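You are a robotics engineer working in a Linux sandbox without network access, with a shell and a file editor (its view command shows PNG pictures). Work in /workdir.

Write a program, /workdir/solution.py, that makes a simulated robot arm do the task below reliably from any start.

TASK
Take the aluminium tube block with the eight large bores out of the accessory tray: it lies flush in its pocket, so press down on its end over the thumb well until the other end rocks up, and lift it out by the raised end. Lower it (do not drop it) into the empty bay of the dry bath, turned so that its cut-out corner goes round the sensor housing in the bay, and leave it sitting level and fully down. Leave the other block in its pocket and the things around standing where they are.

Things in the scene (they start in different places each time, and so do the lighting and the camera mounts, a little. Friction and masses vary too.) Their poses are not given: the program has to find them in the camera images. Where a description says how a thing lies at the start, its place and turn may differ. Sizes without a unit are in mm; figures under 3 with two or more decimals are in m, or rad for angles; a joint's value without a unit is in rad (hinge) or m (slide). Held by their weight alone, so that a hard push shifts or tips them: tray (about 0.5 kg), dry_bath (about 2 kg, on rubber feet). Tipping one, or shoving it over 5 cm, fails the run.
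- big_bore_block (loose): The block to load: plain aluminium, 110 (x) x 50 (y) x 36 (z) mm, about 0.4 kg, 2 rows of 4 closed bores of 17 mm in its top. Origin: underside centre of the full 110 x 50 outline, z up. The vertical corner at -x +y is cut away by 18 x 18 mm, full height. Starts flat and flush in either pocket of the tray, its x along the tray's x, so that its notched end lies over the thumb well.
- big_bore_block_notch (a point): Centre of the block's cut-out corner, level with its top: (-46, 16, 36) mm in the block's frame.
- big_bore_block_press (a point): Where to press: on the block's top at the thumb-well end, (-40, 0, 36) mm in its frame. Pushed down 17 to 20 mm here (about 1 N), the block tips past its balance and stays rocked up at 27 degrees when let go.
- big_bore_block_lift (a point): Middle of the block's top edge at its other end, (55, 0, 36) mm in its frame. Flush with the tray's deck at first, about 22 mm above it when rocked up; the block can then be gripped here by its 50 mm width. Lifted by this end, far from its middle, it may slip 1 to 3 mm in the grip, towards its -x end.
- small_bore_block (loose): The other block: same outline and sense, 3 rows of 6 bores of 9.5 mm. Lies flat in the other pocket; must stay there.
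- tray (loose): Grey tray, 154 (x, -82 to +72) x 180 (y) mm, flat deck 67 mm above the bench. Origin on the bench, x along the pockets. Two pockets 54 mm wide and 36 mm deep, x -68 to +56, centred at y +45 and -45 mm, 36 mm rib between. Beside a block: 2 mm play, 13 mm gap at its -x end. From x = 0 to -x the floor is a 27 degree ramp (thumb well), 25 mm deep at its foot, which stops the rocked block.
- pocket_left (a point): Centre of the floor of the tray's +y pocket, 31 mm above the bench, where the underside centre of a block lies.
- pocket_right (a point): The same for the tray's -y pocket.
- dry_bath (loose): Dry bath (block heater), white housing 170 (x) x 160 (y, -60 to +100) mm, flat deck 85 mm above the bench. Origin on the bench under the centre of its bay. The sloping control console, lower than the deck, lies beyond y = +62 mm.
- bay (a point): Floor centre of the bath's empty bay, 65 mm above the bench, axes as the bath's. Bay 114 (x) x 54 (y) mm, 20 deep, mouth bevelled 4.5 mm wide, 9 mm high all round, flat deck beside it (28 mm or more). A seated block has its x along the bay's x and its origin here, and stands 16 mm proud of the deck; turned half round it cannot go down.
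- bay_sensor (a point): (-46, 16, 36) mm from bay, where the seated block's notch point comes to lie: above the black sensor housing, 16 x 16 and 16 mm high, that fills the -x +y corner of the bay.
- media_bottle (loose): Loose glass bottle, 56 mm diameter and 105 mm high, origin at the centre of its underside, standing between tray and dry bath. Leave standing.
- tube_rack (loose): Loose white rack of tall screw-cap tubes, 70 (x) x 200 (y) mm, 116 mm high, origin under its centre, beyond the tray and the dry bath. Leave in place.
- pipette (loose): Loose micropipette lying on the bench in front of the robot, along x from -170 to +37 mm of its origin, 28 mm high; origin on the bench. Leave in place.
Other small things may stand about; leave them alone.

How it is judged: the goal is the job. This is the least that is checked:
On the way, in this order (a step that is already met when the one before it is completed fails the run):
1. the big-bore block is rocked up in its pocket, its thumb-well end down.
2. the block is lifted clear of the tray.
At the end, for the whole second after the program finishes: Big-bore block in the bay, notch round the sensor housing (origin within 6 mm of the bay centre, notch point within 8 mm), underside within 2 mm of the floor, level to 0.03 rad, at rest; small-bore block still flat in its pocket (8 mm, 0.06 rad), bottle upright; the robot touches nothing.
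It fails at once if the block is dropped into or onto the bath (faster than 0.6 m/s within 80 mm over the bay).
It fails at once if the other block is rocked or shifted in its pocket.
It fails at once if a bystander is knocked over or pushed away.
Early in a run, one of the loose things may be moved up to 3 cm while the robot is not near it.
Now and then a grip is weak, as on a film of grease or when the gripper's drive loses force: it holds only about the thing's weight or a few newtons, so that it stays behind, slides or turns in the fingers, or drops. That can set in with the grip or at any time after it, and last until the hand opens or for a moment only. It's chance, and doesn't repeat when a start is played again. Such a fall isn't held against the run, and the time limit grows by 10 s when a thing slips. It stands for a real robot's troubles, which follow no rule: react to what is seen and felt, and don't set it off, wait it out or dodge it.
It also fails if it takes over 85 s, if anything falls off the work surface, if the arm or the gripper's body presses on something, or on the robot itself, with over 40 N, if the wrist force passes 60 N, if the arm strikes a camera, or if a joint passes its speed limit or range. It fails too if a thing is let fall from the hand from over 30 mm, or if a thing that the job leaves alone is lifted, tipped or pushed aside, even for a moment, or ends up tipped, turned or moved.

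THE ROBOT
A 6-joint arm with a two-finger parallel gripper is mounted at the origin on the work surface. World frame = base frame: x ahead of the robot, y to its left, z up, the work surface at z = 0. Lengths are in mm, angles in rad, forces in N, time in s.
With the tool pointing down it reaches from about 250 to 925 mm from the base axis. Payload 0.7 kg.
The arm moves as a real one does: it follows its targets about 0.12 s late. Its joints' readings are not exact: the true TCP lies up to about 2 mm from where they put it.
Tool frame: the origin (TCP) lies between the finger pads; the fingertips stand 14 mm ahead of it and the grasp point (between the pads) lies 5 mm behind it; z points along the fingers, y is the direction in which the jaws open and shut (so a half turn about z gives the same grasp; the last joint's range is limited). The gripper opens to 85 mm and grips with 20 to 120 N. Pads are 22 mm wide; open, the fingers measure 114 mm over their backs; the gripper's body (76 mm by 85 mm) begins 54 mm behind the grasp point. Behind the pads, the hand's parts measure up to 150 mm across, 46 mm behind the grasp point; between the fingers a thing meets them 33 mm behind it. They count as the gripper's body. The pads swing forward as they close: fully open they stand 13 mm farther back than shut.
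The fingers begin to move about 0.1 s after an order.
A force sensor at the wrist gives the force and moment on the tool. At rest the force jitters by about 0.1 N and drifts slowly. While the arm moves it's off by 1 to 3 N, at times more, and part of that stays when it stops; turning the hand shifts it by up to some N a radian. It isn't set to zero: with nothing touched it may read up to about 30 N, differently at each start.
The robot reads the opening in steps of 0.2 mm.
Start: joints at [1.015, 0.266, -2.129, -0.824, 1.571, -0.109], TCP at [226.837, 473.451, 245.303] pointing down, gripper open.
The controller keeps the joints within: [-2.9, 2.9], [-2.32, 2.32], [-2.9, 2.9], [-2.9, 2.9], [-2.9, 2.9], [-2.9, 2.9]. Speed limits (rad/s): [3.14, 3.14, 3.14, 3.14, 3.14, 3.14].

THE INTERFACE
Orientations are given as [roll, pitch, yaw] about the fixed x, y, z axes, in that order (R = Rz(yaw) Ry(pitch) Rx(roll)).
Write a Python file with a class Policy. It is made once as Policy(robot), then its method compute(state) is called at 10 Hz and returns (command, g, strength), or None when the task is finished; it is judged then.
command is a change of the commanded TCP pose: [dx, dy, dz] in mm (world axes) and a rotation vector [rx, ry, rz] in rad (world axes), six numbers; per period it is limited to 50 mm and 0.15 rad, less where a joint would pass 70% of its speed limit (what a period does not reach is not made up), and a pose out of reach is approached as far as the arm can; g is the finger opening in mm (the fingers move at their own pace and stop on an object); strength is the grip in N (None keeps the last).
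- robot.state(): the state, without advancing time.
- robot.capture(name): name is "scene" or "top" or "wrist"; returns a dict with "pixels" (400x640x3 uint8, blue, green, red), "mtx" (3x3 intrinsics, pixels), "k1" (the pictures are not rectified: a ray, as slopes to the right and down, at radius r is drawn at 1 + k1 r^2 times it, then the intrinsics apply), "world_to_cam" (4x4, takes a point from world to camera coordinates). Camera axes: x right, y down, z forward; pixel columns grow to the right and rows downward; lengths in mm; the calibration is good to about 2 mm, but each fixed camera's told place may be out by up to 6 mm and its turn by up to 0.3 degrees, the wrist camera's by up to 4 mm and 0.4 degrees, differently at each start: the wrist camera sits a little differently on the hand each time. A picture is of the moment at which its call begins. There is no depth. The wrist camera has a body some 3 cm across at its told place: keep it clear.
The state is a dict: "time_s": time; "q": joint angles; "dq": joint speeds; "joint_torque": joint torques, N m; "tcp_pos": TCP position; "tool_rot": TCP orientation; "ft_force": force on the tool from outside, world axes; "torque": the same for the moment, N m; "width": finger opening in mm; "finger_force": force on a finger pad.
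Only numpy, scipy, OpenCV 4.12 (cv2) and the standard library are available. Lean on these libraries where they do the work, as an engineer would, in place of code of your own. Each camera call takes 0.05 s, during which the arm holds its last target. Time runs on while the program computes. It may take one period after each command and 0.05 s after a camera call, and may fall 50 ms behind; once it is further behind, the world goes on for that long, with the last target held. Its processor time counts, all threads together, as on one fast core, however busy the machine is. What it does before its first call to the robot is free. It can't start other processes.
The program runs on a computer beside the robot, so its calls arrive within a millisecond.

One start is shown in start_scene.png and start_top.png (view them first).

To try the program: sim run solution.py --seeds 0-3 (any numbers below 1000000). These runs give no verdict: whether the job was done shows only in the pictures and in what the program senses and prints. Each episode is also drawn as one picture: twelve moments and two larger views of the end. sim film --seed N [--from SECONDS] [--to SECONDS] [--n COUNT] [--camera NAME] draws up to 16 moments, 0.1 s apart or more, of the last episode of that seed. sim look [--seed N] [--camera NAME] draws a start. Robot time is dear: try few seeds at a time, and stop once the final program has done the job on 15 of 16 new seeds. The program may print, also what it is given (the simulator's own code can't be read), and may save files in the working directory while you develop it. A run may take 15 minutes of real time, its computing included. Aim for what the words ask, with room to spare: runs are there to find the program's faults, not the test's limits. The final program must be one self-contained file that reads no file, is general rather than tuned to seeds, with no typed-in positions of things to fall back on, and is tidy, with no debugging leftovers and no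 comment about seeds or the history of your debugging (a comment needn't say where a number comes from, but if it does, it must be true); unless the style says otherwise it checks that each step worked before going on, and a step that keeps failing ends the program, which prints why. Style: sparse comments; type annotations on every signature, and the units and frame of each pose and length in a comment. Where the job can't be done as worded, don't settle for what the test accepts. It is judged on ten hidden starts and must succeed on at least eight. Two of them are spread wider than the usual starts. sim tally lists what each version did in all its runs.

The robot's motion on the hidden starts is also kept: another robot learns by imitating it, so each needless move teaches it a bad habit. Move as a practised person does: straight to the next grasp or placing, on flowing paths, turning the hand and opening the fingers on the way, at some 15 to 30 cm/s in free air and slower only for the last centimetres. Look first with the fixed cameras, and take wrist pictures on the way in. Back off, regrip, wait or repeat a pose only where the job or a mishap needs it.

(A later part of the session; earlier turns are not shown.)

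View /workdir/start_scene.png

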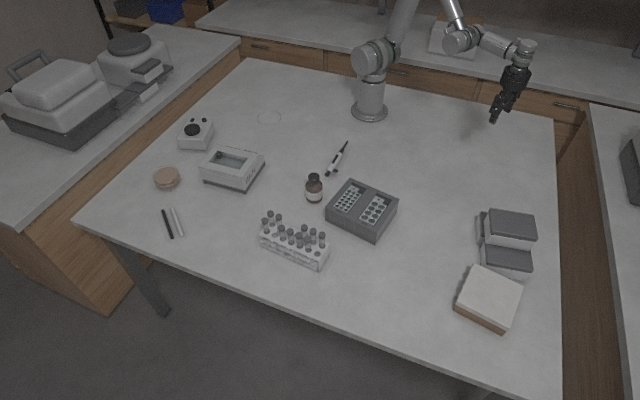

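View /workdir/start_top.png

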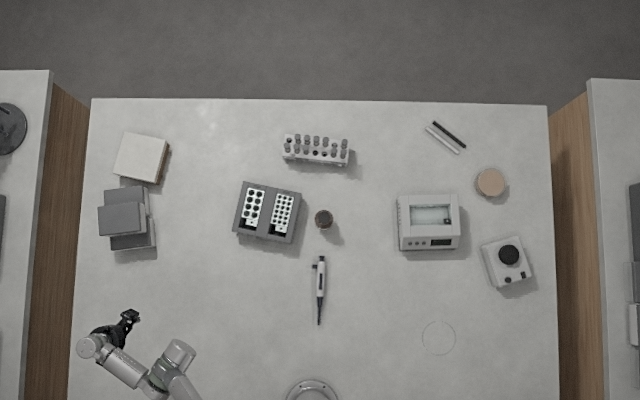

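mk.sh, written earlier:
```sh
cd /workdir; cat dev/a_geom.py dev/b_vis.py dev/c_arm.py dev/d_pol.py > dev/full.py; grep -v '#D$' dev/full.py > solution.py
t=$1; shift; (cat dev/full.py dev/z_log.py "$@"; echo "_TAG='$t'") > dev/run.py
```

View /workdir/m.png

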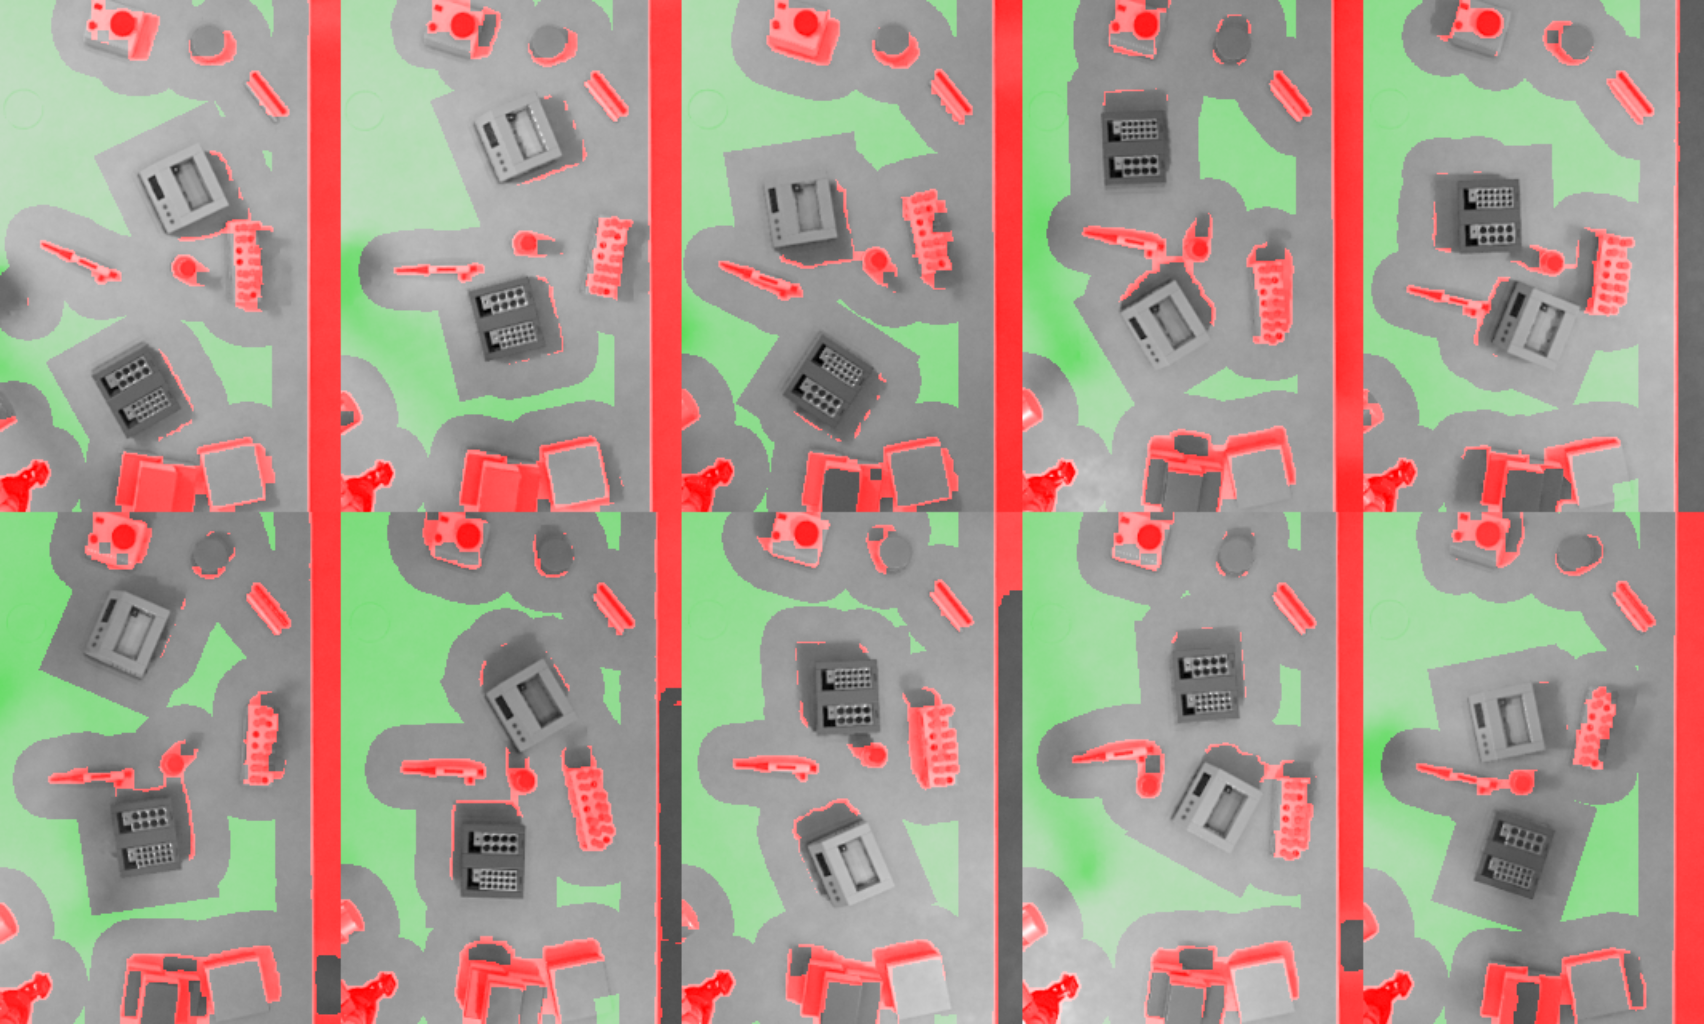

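```bash
cd /workdir; python3 - <<'E'
s=open('dev/d_pol.py').read()
i=s.index('        for place in (self.pocket(), self.pocket(ROCKED), self.seat()):');j=s.index('        arm.opening = 85')
s=s[:i]+'''        homes = [fit(view, BLOCK_TOP_EDGES, place, (3, 2, 0.3, 0.003, 0.003, 0.02))[0]
                 for place in (self.pocket(), self.pocket() @ pose(-7), self.pocket(ROCKED), self.seat())]
        note("homes", [evidence(view, home) for home in homes])  #D
        block, score = best_of([(home, evidence(view, home)) for home in homes])[0]
        if score > 4:
            return block
'''+s[j:]
open('dev/d_pol.py','w').write(s)
E
sh dev/mk.sh c; sim run dev/run.py --seeds 0,6,8,28 | grep -v drawn; sim tally | tail -2
```

```text
seed 0: ran (12.91 s, 0.21 s of it while the program computed)
  peaks (forces smoothed over 0.04 s; joint_speed as a share of its limit): {'wrist_N': 5.54, 'joint_speed': 0.47}
  printed:
    0.0 survey 0.73 ([561.8 157.7  -0.   -0.    0.  -24.7] 0.57) ([561.9 157.6  -0.   -0.    0.  -24.7] 0.37) [662.3 -81.   -0.    0.   -0.  105.7] 0.59
    1.9 tray [558.1 156.4  -1.    0.1   0.  -24.6] 1.00
    1.9 pocket 45 (2.76 7.55)
    2.5 tray [558.3 156.   -0.9   0.1   0.  -24.7] 1.00
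    4.2 tray [558.1 156.   -1.    0.1   0.  -24.7] 0.99
    4.2 rocked [-1.3 -0.  -0.   0.  -0.   0.1] 0.89
    4.9 bath top [661.3 -99.7  -0.    0.    0.  105.8] 0.60 [-3.75 -1.76]
    5.8 grip [46.  -0.3 37.2 -0.1  0.6 -0.4] 0.81 (47.37 93.04)
    8.5 grip [46.  -0.3 38.1 -0.   0.5 -0.3] 0.78 (47.37 93.05)
    8.5 bath [ 660.4 -100.8   -0.2    0.    -0.   105. ] 0.84
    9.0 grip [46.  -0.1 37.9 -0.2  0.6 -0.1] 0.76 (47.37 93.05)
    9.0 bath [ 660.9 -100.2   -0.6    0.    -0.   105.6] 0.80
    10.6 down -1.33 [-1.06  0.34  4.74] False
    11.6 placed [ 1.2 -0.8  0.1 -0.1 -0.9  0. ] 0.98
    The block is seated in the bay.
    log data/run_c_752.pkl
seed 6: ran (11.82 s, 0.22 s of it while the program computed)
  peaks (forces smoothed over 0.04 s; joint_speed as a share of its limit): {'wrist_N': 5.01, 'joint_speed': 0.48}
  printed:
    0.0 survey 0.77 ([530.  215.6  -0.    0.    0.   18.2] 0.55) ([530.  215.6  -0.    0.    0.   18.2] 0.75) [ 523.4 -117.5   -0.     0.    -0.    78.8] 0.64
    1.9 tray [532.3 219.1  -0.    0.   -0.   17.8] 1.00
    1.9 pocket -45 (7.31 2.62)
    2.5 tray [532.5 218.9   0.3   0.   -0.   17.8] 1.00
    4.2 tray [532.3 218.8   0.1   0.   -0.   17.7] 1.00
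    4.2 rocked [-0.7  0.4 -0.  -0.  -0.   0.1] 0.85
    4.9 bath top [ 549.3 -117.    -0.     0.    -0.    78.5] 0.61 [2.37 3.16]
    5.8 grip [46.1 -0.3 37.7  0.1  0.3 -0.1] 0.78 (47.18 93.00)
    7.7 grip [45.7 -0.1 36.9  0.2  1.6 -0.1] 0.83 (47.18 92.96)
    7.7 bath [ 549.  -117.5   -0.1    0.    -0.    78.2] 0.81
    8.2 grip [46.2 -0.2 37.8  0.   0.8 -0.1] 0.85 (47.18 92.95)
    8.2 bath [ 548.4 -117.6    0.1   -0.    -0.    77.9] 0.84
    9.5 down -0.30 [-0.19 -0.15  2.01] False
    10.5 placed [ 0.5 -0.1 -0.1  0.2 -0.2 -0.1] 0.95
    The block is seated in the bay.
    log data/run_c_778.pkl
seed 8: ran (11.9 s, 0.2 s of it while the program computed)
  peaks (forces smoothed over 0.04 s; joint_speed as a share of its limit): {'wrist_N': 5.1, 'joint_speed': 0.41}
  printed:
    0.0 survey 0.78 ([518.8 310.9   0.    0.   -0.   33.1] 0.62) ([518.8 310.9   0.    0.   -0.   33.1] 0.42) [ 461.9 -122.    -0.     0.    -0.    80.9] 0.49
    1.4 tray [518.1 311.7  -0.7   0.1  -0.   33. ] 0.98
    1.4 pocket 45 (2.88 8.44)
    1.9 tray [517.5 312.9  -1.6   0.1  -0.   33.1] 0.94
    3.7 tray [516.9 313.4  -0.1   0.1  -0.   33.2] 0.98
    3.7 rocked [-1.3 -0.6 -0.   0.  -0.   0.2] 0.88
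    4.3 bath top [ 475.7 -116.2   -0.     0.    -0.    81.2] 0.51 [-1.83  2.58]
    5.3 grip [46.4  0.2 37.   0.1  0.4  0.1] 0.88 (47.37 92.94)
    7.8 grip [46.7 -0.  37.1  0.2  0.8  0.3] 0.71 (47.37 92.98)
    7.8 bath [ 477.6 -117.2   -0.5   -0.    -0.    80.7] 0.86
    8.3 grip [46.7 -0.  37.2  0.2  0.8  0.4] 0.79 (47.37 92.99)
    8.3 bath [ 477.8 -116.6   -0.4   -0.    -0.    80.9] 0.88
    9.6 down -0.12 [-1.16  0.39  3.24] False
    10.6 placed [ 1.  -1.1  0.3 -0.3 -1.3  0.2] 1.00
    The block is seated in the bay.
    log data/run_c_24.pkl
seed 28: ran (12.59 s, 0.19 s of it while the program computed)
  peaks (forces smoothed over 0.04 s; joint_speed as a share of its limit): {'wrist_N': 6.17, 'joint_speed': 0.52}
  printed:
    0.0 survey 0.80 ([606.4 168.5  -0.   -0.    0.   -5.9] 0.53) ([610.1 168.4  -0.    0.    0.  174.5] 0.28) [ 465.2 -313.9   -0.    -0.    -0.   120.9] 0.52
    2.0 tray [611.7 162.3  -1.    0.   -0.   -6.5] 0.96
    2.0 pocket 45 (3.06 8.95)
    2.5 tray [611.5 162.2  -1.4   0.   -0.   -6.4] 0.90
    4.3 tray [610.3 163.3  -0.2   0.   -0.1  -6.1] 1.00
    4.3 rocked [-1.3 -0.5 -0.   0.  -0.  -0.1] 0.78
    4.9 bath top [ 469.2 -319.1   -0.    -0.    -0.   121. ] 0.53 [ 3.95 -5.21]
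    5.9 grip [45.3  0.3 35.8 -0.2  0.2 -0.1] 0.76 (47.37 93.13)
    8.4 grip [46.3  0.3 36.7 -0.2  1.3 -0. ] 0.86 (47.37 93.14)
    8.4 bath [ 464.7 -319.1   -0.2    0.    -0.   120.4] 0.79
    9.0 grip [46.4  0.5 36.6 -0.1  1.7 -0. ] 0.78 (47.37 93.16)
    9.0 bath [ 464.6 -319.3   -0.4    0.    -0.1  120.3] 0.80
    10.2 down 0.37 [-1.49  0.64  7.43] False
    11.2 placed [ 0.3  0.1  0.1  0.3 -0.9 -0.2] 0.98
    The block is seated in the bay.
    log data/run_c_1379.pkl
4 run
version 6, dev/run.py: 4 runs, on seeds 0,6,8,28; peak wrist force 6 N, highest fall 0 mm, largest shift of a thing to be left alone 0 mm
The program as it stands hasn't run.
```

```bash
cd /workdir; cat > dev/tamper.py <<'E'
_T=dict(k=None)
def _tamper(s,st,out):
    k,g,n=_PLAN.get(int(abs(_L['states'][0]['ft_force'][0])*100),(999,0,0))
    if _T['k'] is None:
        if st['finger_force']>50:_T['k']=0
        return out
    _T['k']+=1
    if k<=_T['k']<k+n and out[1]==0:
        if _T['k']==k:note('TAMPER',g,n)
        return out[0],g,out[2]
    return out
E
echo "_PLAN={56:(1,50.3,14),688:(8,52,2),1702:(20,52,2),347:(15,49.7,1),408:(33,52,2),1143:(18,49.3,2)}" > dev/plan.py
sh dev/mk.sh d dev/tamper.py dev/plan.py; sim run dev/run.py --seeds 2,3,4,5,7,11 | grep -v -E ' (survey|tray|pocket) ' | cut -c1-260
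```

```text
seed 2: ran (16.0 s, 0.2 s of it while the program computed)
  peaks (forces smoothed over 0.04 s; joint_speed as a share of its limit): {'wrist_N': 14.2, 'joint_speed': 0.45}
  printed:
    4.1 rocked [-1.  -0.2 -0.   0.   0.   0.1] 0.78
    4.8 bath top [ 647.7 -157.7   -0.     0.    -0.    59.5] 0.69 [-6.6  -2.19]
    5.2 TAMPER 50.30 14
    5.7   swing [67.1 -1.3 33.5 -0.3 73.9 -0.4] 0.88 4.90 0.79
    5.7 grip [67.1 -1.3 33.5 -0.3 73.9 -0.4] 0.52 (50.23 0.00)
    Looking for the block: it moved in the fingers.
    8.0 homes (3.32 0.49 4.36 -0.26)
    8.4 rocked [ 3.8 -0.1  0.  -0.   0.   0.3] 0.83
    9.1 bath top [ 645.8 -157.8   -0.     0.     0.    59.5] 0.70 [-8.5 -2.4]
    10.0 grip [47.6  0.3 40.5  0.5 -1.4  0.6] 0.70 (46.41 92.74)
    11.8 grip [47.8 -0.3 43.3  0.4 -3.1  0.2] 0.78 (46.41 92.68)
    11.8 bath [ 648.  -158.    -0.9   -0.    -0.    59.7] 0.93
    12.4 grip [47.4 -0.2 43.1  0.3 -3.5 -0.1] 0.81 (46.41 92.65)
    12.4 bath [ 647.4 -157.1   -1.2   -0.    -0.    59.4] 0.80
    13.7 down -0.15 [-0.3  -0.12  1.7 ] False
    14.7 placed [ 2.  -0.7  0.9  0.  -1.4 -0. ] 0.96
    The block is seated in the bay.
    log data/run_d_56.pkl
seed 3: ran (17.24 s, 0.19 s of it while the program computed)
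  peaks (forces smoothed over 0.04 s; joint_speed as a share of its limit): {'wrist_N': 5.8, 'joint_speed': 0.42}
  printed:
    /workdir/dev/run.py:992: UserWarning: Gimbal lock detected. Setting third angle to zero since it is not possible to uniquely determine all angles.
      if isinstance(x,(tuple,list)): return '('+' '.join(_fmt(k) for k in x)+')'
    5.1 rocked [-1.  -0.2 -0.   0.  -0.   0.1] 0.81
    5.7 bath top [606.6 227.5  -0.    0.    0.   67.1] 0.61 [-1.01  3.29]
    6.7 grip [45.8 -0.2 36.2  0.2  0.6 -0.1] 0.74 (47.37 93.07)
    6.9 TAMPER 52 2
    7.1   swing [74.3 -1.4 33.5  0.5 75.1  0.3] 0.68 4.02 0.91
    7.1 grip [74.3 -1.4 33.5  0.5 75.1  0.3] 0.47 (51.95 0.00)
    Placing the block anew: it moved in the fingers.
    7.3 spot ([745.6 149.   55.   30.  -90.    0. ] -4.03)
    Looking for the block: it slipped out of the fingers.
    8.3 homes (3.06 2.19 4.74 0.00)
    8.7 rocked [ 5.5  2.2 -0.   0.   0.  -0.4] 0.74
    9.4 bath top [603.6 224.8  -0.    0.    0.   67.1] 0.61 [-3.96  0.56]
    10.3 grip [49.1  0.2 42.   0.1 -1.6 -0.2] 0.72 (45.46 92.76)
    12.7 grip [49.6 -0.2 45.9 -0.1 -2.3 -0.2] 0.80 (45.46 92.53)
    12.7 bath [607.7 229.1  -0.1  -0.   -0.   66.6] 0.87
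    13.2 grip [49.6 -0.1 45.8 -0.2 -2.2 -0.3] 0.82 (45.46 92.49)
    13.2 bath [607.2 228.9  -0.2   0.   -0.   66.4] 0.80
    14.9 down -1.95 [-0.56 -0.    5.04] False
    15.9 placed [ 2.7 -0.4 -0.6  0.2 -1.3  0.1] 0.96
    The block is seated in the bay.
    log data/run_d_688.pkl
seed 4: ran (19.43 s, 4.18 s of it while the program computed)
  peaks (forces smoothed over 0.04 s; joint_speed as a share of its limit): {'wrist_N': 4.64, 'joint_speed': 0.45}
  printed:
    4.4 rocked [-1.3  0.3 -0.   0.  -0.   0.1] 0.90
    5.1 bath top [ 628.1 -311.2   -0.     0.    -0.    67.4] 0.56 [3.62 0.22]
    6.0 grip [45.6 -0.  37.3 -0.2  0.3 -0.1] 0.85 (47.18 92.87)
    7.5 TAMPER 52 2
    7.7   swing [46.9 -1.2 61.4  0.   1.3 -0.1] 0.95 4.42 0.09
    7.7 grip [46.9 -1.2 61.4  0.   1.3 -0.1] 0.38 (51.95 0.00)
    Placing the block anew: it moved in the fingers.
    Looking for the block: it slipped out of the fingers.
    8.8 homes (0.24 -0.16 -0.36 -0.10)
    10.0 found (([ 592.1 -241.9  119.9  174.9   88.3 -118.2] 7.38) ([ 604.6 -246.   142.5  120.    87.2 -172.6] 7.30) ([ 646.6 -297.1   54.9 -108.9  -72.    85.7] 6.11) ([ 632.  -276.7   80.5   19.6  -68.8  135.5] 5.75))
    10.0 choose [-26.6   0.   22.6  -0.  -45.   -0. ] -14.10
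    13.5 closer [ 597.4 -240.2   94.1   20.6   59.8   89.3] 1.08
    Looking for the block: it is not where it seemed to be.
    14.5 homes (0.00 0.00 0.00 -0.03)
    16.2 found (([ 744.9 -352.8   39.1 -114.1    7.9   64.2] 6.37) ([ 661.5 -309.9   39.8   98.3   -7.8 -112.8] 6.19) ([ 644.2 -283.7  125.9   95.1   -1.9 -111.9] 6.03) ([ 691.9 -288.3  147.1   -3.5   50.7  -37.7] 5.11))
    Stopped: the block lies where the fingers cannot get at it.
    log data/run_d_1702.pkl
seed 5: ran (13.69 s, 0.19 s of it while the program computed)
  peaks (forces smoothed over 0.04 s; joint_speed as a share of its limit): {'wrist_N': 4.3, 'joint_speed': 0.41}
  printed:
    5.2 rocked [-1.2  0.4 -0.   0.  -0.   0.2] 0.88
    5.8 bath top [495.4 171.   -0.   -0.    0.   58.6] 0.61 [ 1.64 -1.28]
    6.8 grip [45.8 -0.  36.8  0.1  0.8  0. ] 0.84 (47.37 92.85)
    7.7 TAMPER 49.70 1
    7.9 grip [46.   0.1 36.5 -0.   2.3  0.1] 0.88 (49.66 9.57)
    8.1 grip [46.3 -0.1 37.8 -0.   2.2  0. ] 0.86 (47.37 94.66)
    9.3 grip [46.3  0.2 37.6 -0.2  2.5 -0.1] 0.74 (47.37 94.65)
    9.3 bath [495.7 172.9  -0.3  -0.   -0.   58.7] 0.69
    9.9 grip [46.3  0.1 37.5 -0.2  2.6 -0.2] 0.78 (47.37 94.66)
    9.9 bath [495.1 172.5  -0.5  -0.   -0.   58.2] 0.77
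    11.3 down -0.85 [-0.6  -0.55  3.29] False
    12.3 placed [ 2.8 -0.4 -0.3  0.1 -1.7 -0.3] 0.95
    The block is seated in the bay.
    log data/run_d_347.pkl
seed 7: ran (11.95 s, 0.2 s of it while the program computed)
  peaks (forces smoothed over 0.04 s; joint_speed as a share of its limit): {'wrist_N': 5.07, 'joint_speed': 0.55}
  printed:
    /workdir/dev/run.py:992: UserWarning: Gimbal lock detected. Setting third angle to zero since it is not possible to uniquely determine all angles.
      if isinstance(x,(tuple,list)): return '('+' '.join(_fmt(k) for k in x)+')'
    4.7 rocked [-0.7 -0.2 -0.  -0.  -0.   0.2] 0.81
    5.3 bath top [581.4 172.5  -0.    0.    0.  112.2] 0.58 [-0.17  2.36]
    6.3 grip [45.4  0.  37.2  0.1 -0.2 -0. ] 0.74 (47.37 92.97)
    8.7 grip [45.9  0.2 37.2  0.1  0.5 -0.1] 0.89 (47.37 92.97)
    8.7 bath [583.1 172.3   0.    0.   -0.  111.9] 0.88
    9.1 TAMPER 52 2
    9.2 grip [46.   0.2 37.2  0.1  0.6 -0.1] 0.91 (47.37 92.98)
    9.2 bath [582.8 172.3  -0.2   0.   -0.  111.9] 0.88
    9.3   swing [68.4  1.4 30.1  0.3 73.5  0.3] 0.86 4.36 0.63
    9.3 grip [68.4  1.4 30.1  0.3 73.5  0.3] 0.53 (51.95 0.00)
    Placing the block anew: it moved in the fingers.
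    9.5 spot ([501.  355.6  55.  120.  -90.    0. ] -2.60)
    Looking for the block: it slipped out of the fingers.
    10.6 homes (0.00 0.00 0.00 7.29)
    The block is seated in the bay.
    log data/run_d_408.pkl
seed 11: ran (12.39 s, 0.19 s of it while the program computed)
  peaks (forces smoothed over 0.04 s; joint_speed as a share of its limit): {'wrist_N': 6.32, 'joint_speed': 0.52}
  printed:
    4.1 rocked [-0.7 -0.4  0.  -0.   0.   0. ] 0.80
    4.7 bath top [ 622.5 -153.    -0.     0.    -0.    64.6] 0.62 [ 8.79 -1.12]
    5.7 grip [47.4  0.1 36.5  0.1  0.4  0.1] 0.88 (47.37 92.83)
    6.9 TAMPER 49.30 2
    7.1 grip [47.2  0.4 35.9  0.   0.4  0.1] 0.85 (49.47 22.35)
    7.4 grip [47.3  0.2 36.3  0.1  0.7  0.3] 0.78 (47.37 95.70)
    8.1 grip [47.4 -0.2 36.5  0.4  0.8  0.5] 0.84 (47.37 95.79)
    8.1 bath [ 622.9 -153.8   -0.3   -0.    -0.    64.6] 0.87
    8.7 grip [47.5 -0.1 36.7  0.4  1.1  0.3] 0.83 (47.37 95.79)
    8.7 bath [ 621.7 -152.    -1.5   -0.1   -0.    64.3] 0.88
    10.0 down 0.44 [-1.47 -0.26  5.  ] False
    11.0 placed [ 1.  -1.1  0.9 -0.4 -1.   0.1] 0.96
    The block is seated in the bay.
    log data/run_d_1143.pkl
seed 2 drawn, picture: /workdir/pics/film_30_2.png
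seed 3 drawn, picture: /workdir/pics/film_30_3.png
seed 4 drawn, picture: /workdir/pics/film_30_4.png
seed 5 drawn, picture: /workdir/pics/film_30_5.png
seed 7 drawn, picture: /workdir/pics/film_30_7.png
seed 11 drawn, picture: /workdir/pics/film_30_11.png
6 run
```

```bash
cd /workdir; python3 dev/show.py data/run_d_56.pkl 0 0 4 >/dev/null; cp m.png m1.png;python3 dev/show.py data/run_d_688.pkl 0 0 5 >/dev/null; cp m.png m2.png; python3 dev/show.py data/run_d_1702.pkl 0 0 5 >/dev/null; python3 -c "
import cv2,numpy as np
cv2.imwrite('m1.png',np.vstack([cv2.imread('m1.png')[:800],cv2.imread('m2.png')[:800]]))"
```

View /workdir/m.png

View /workdir/m1.png

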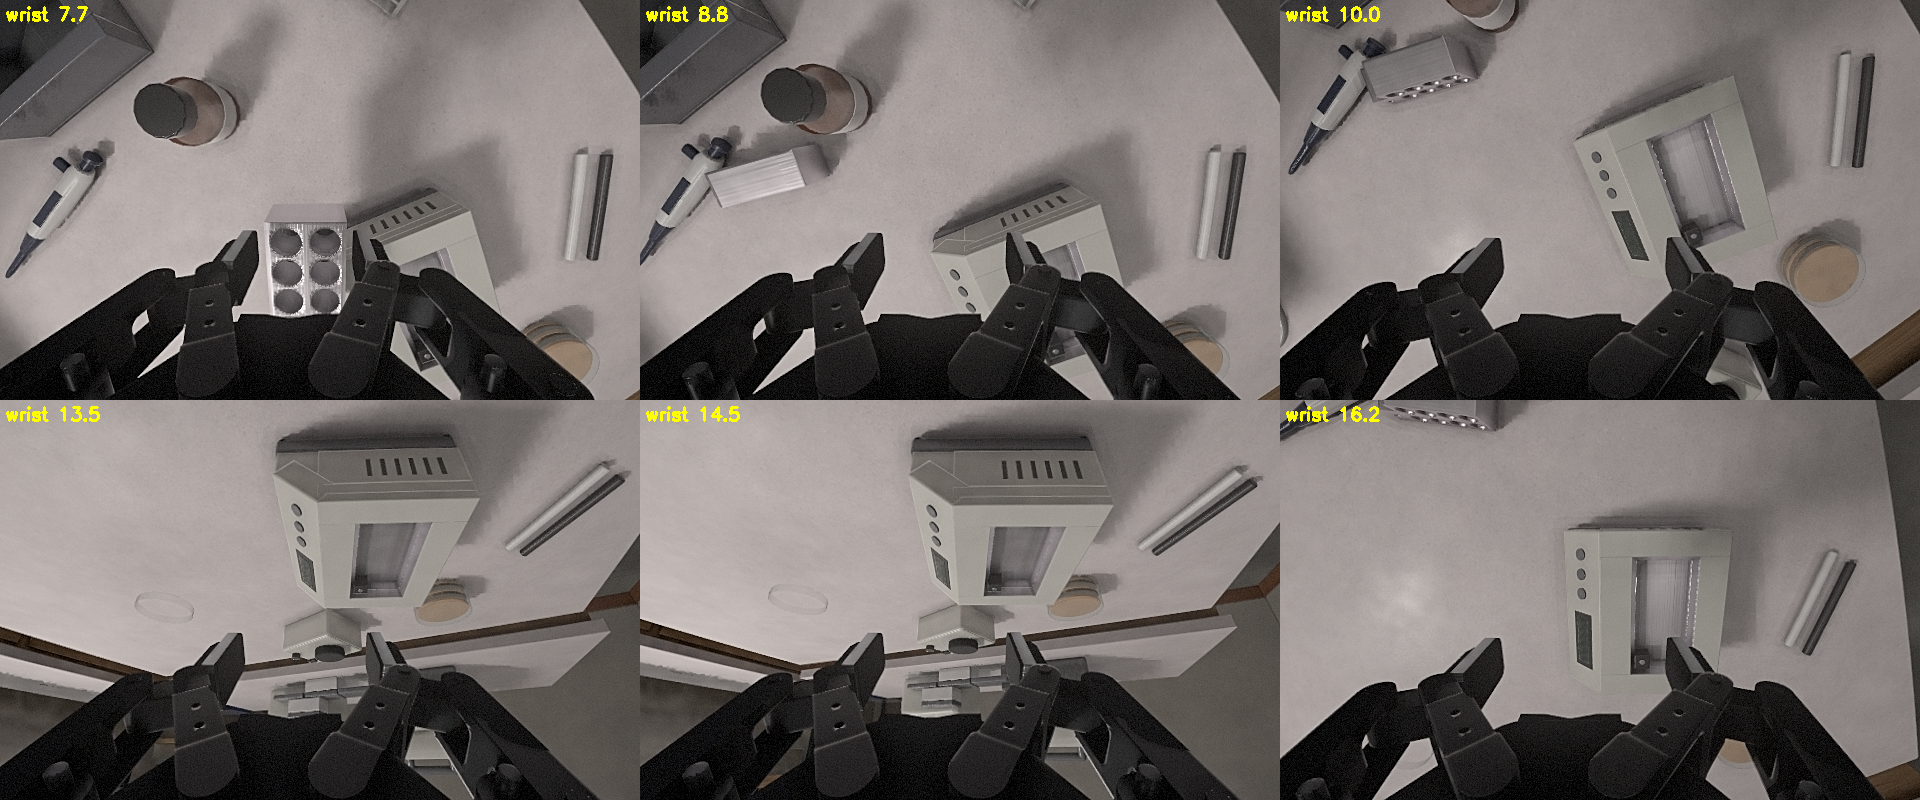

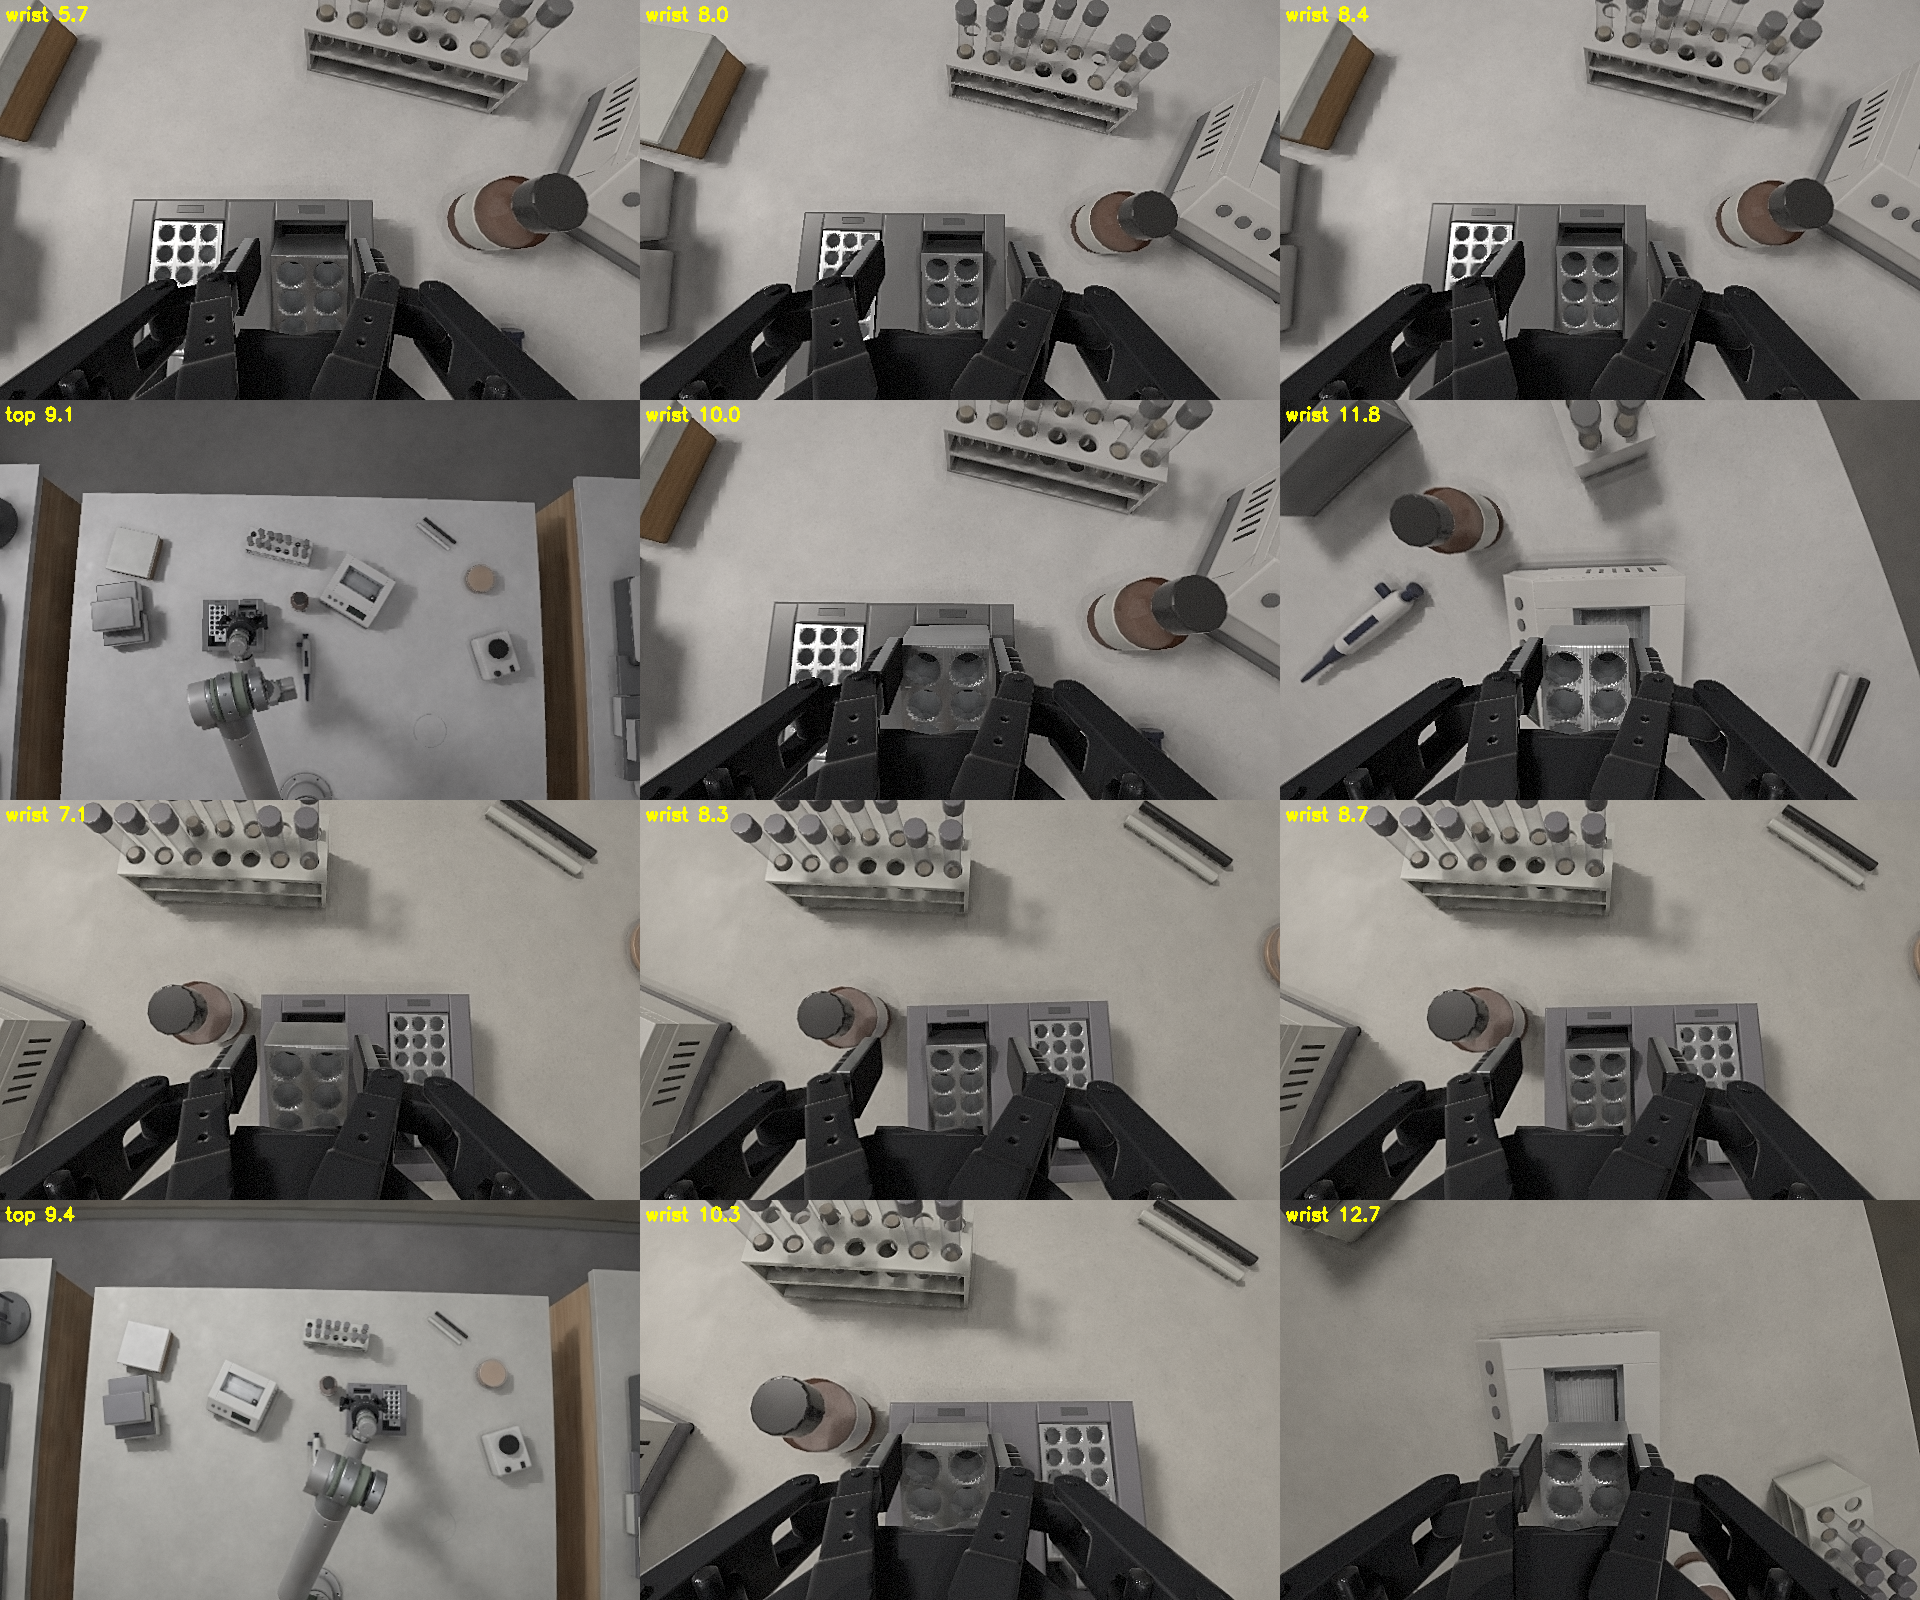

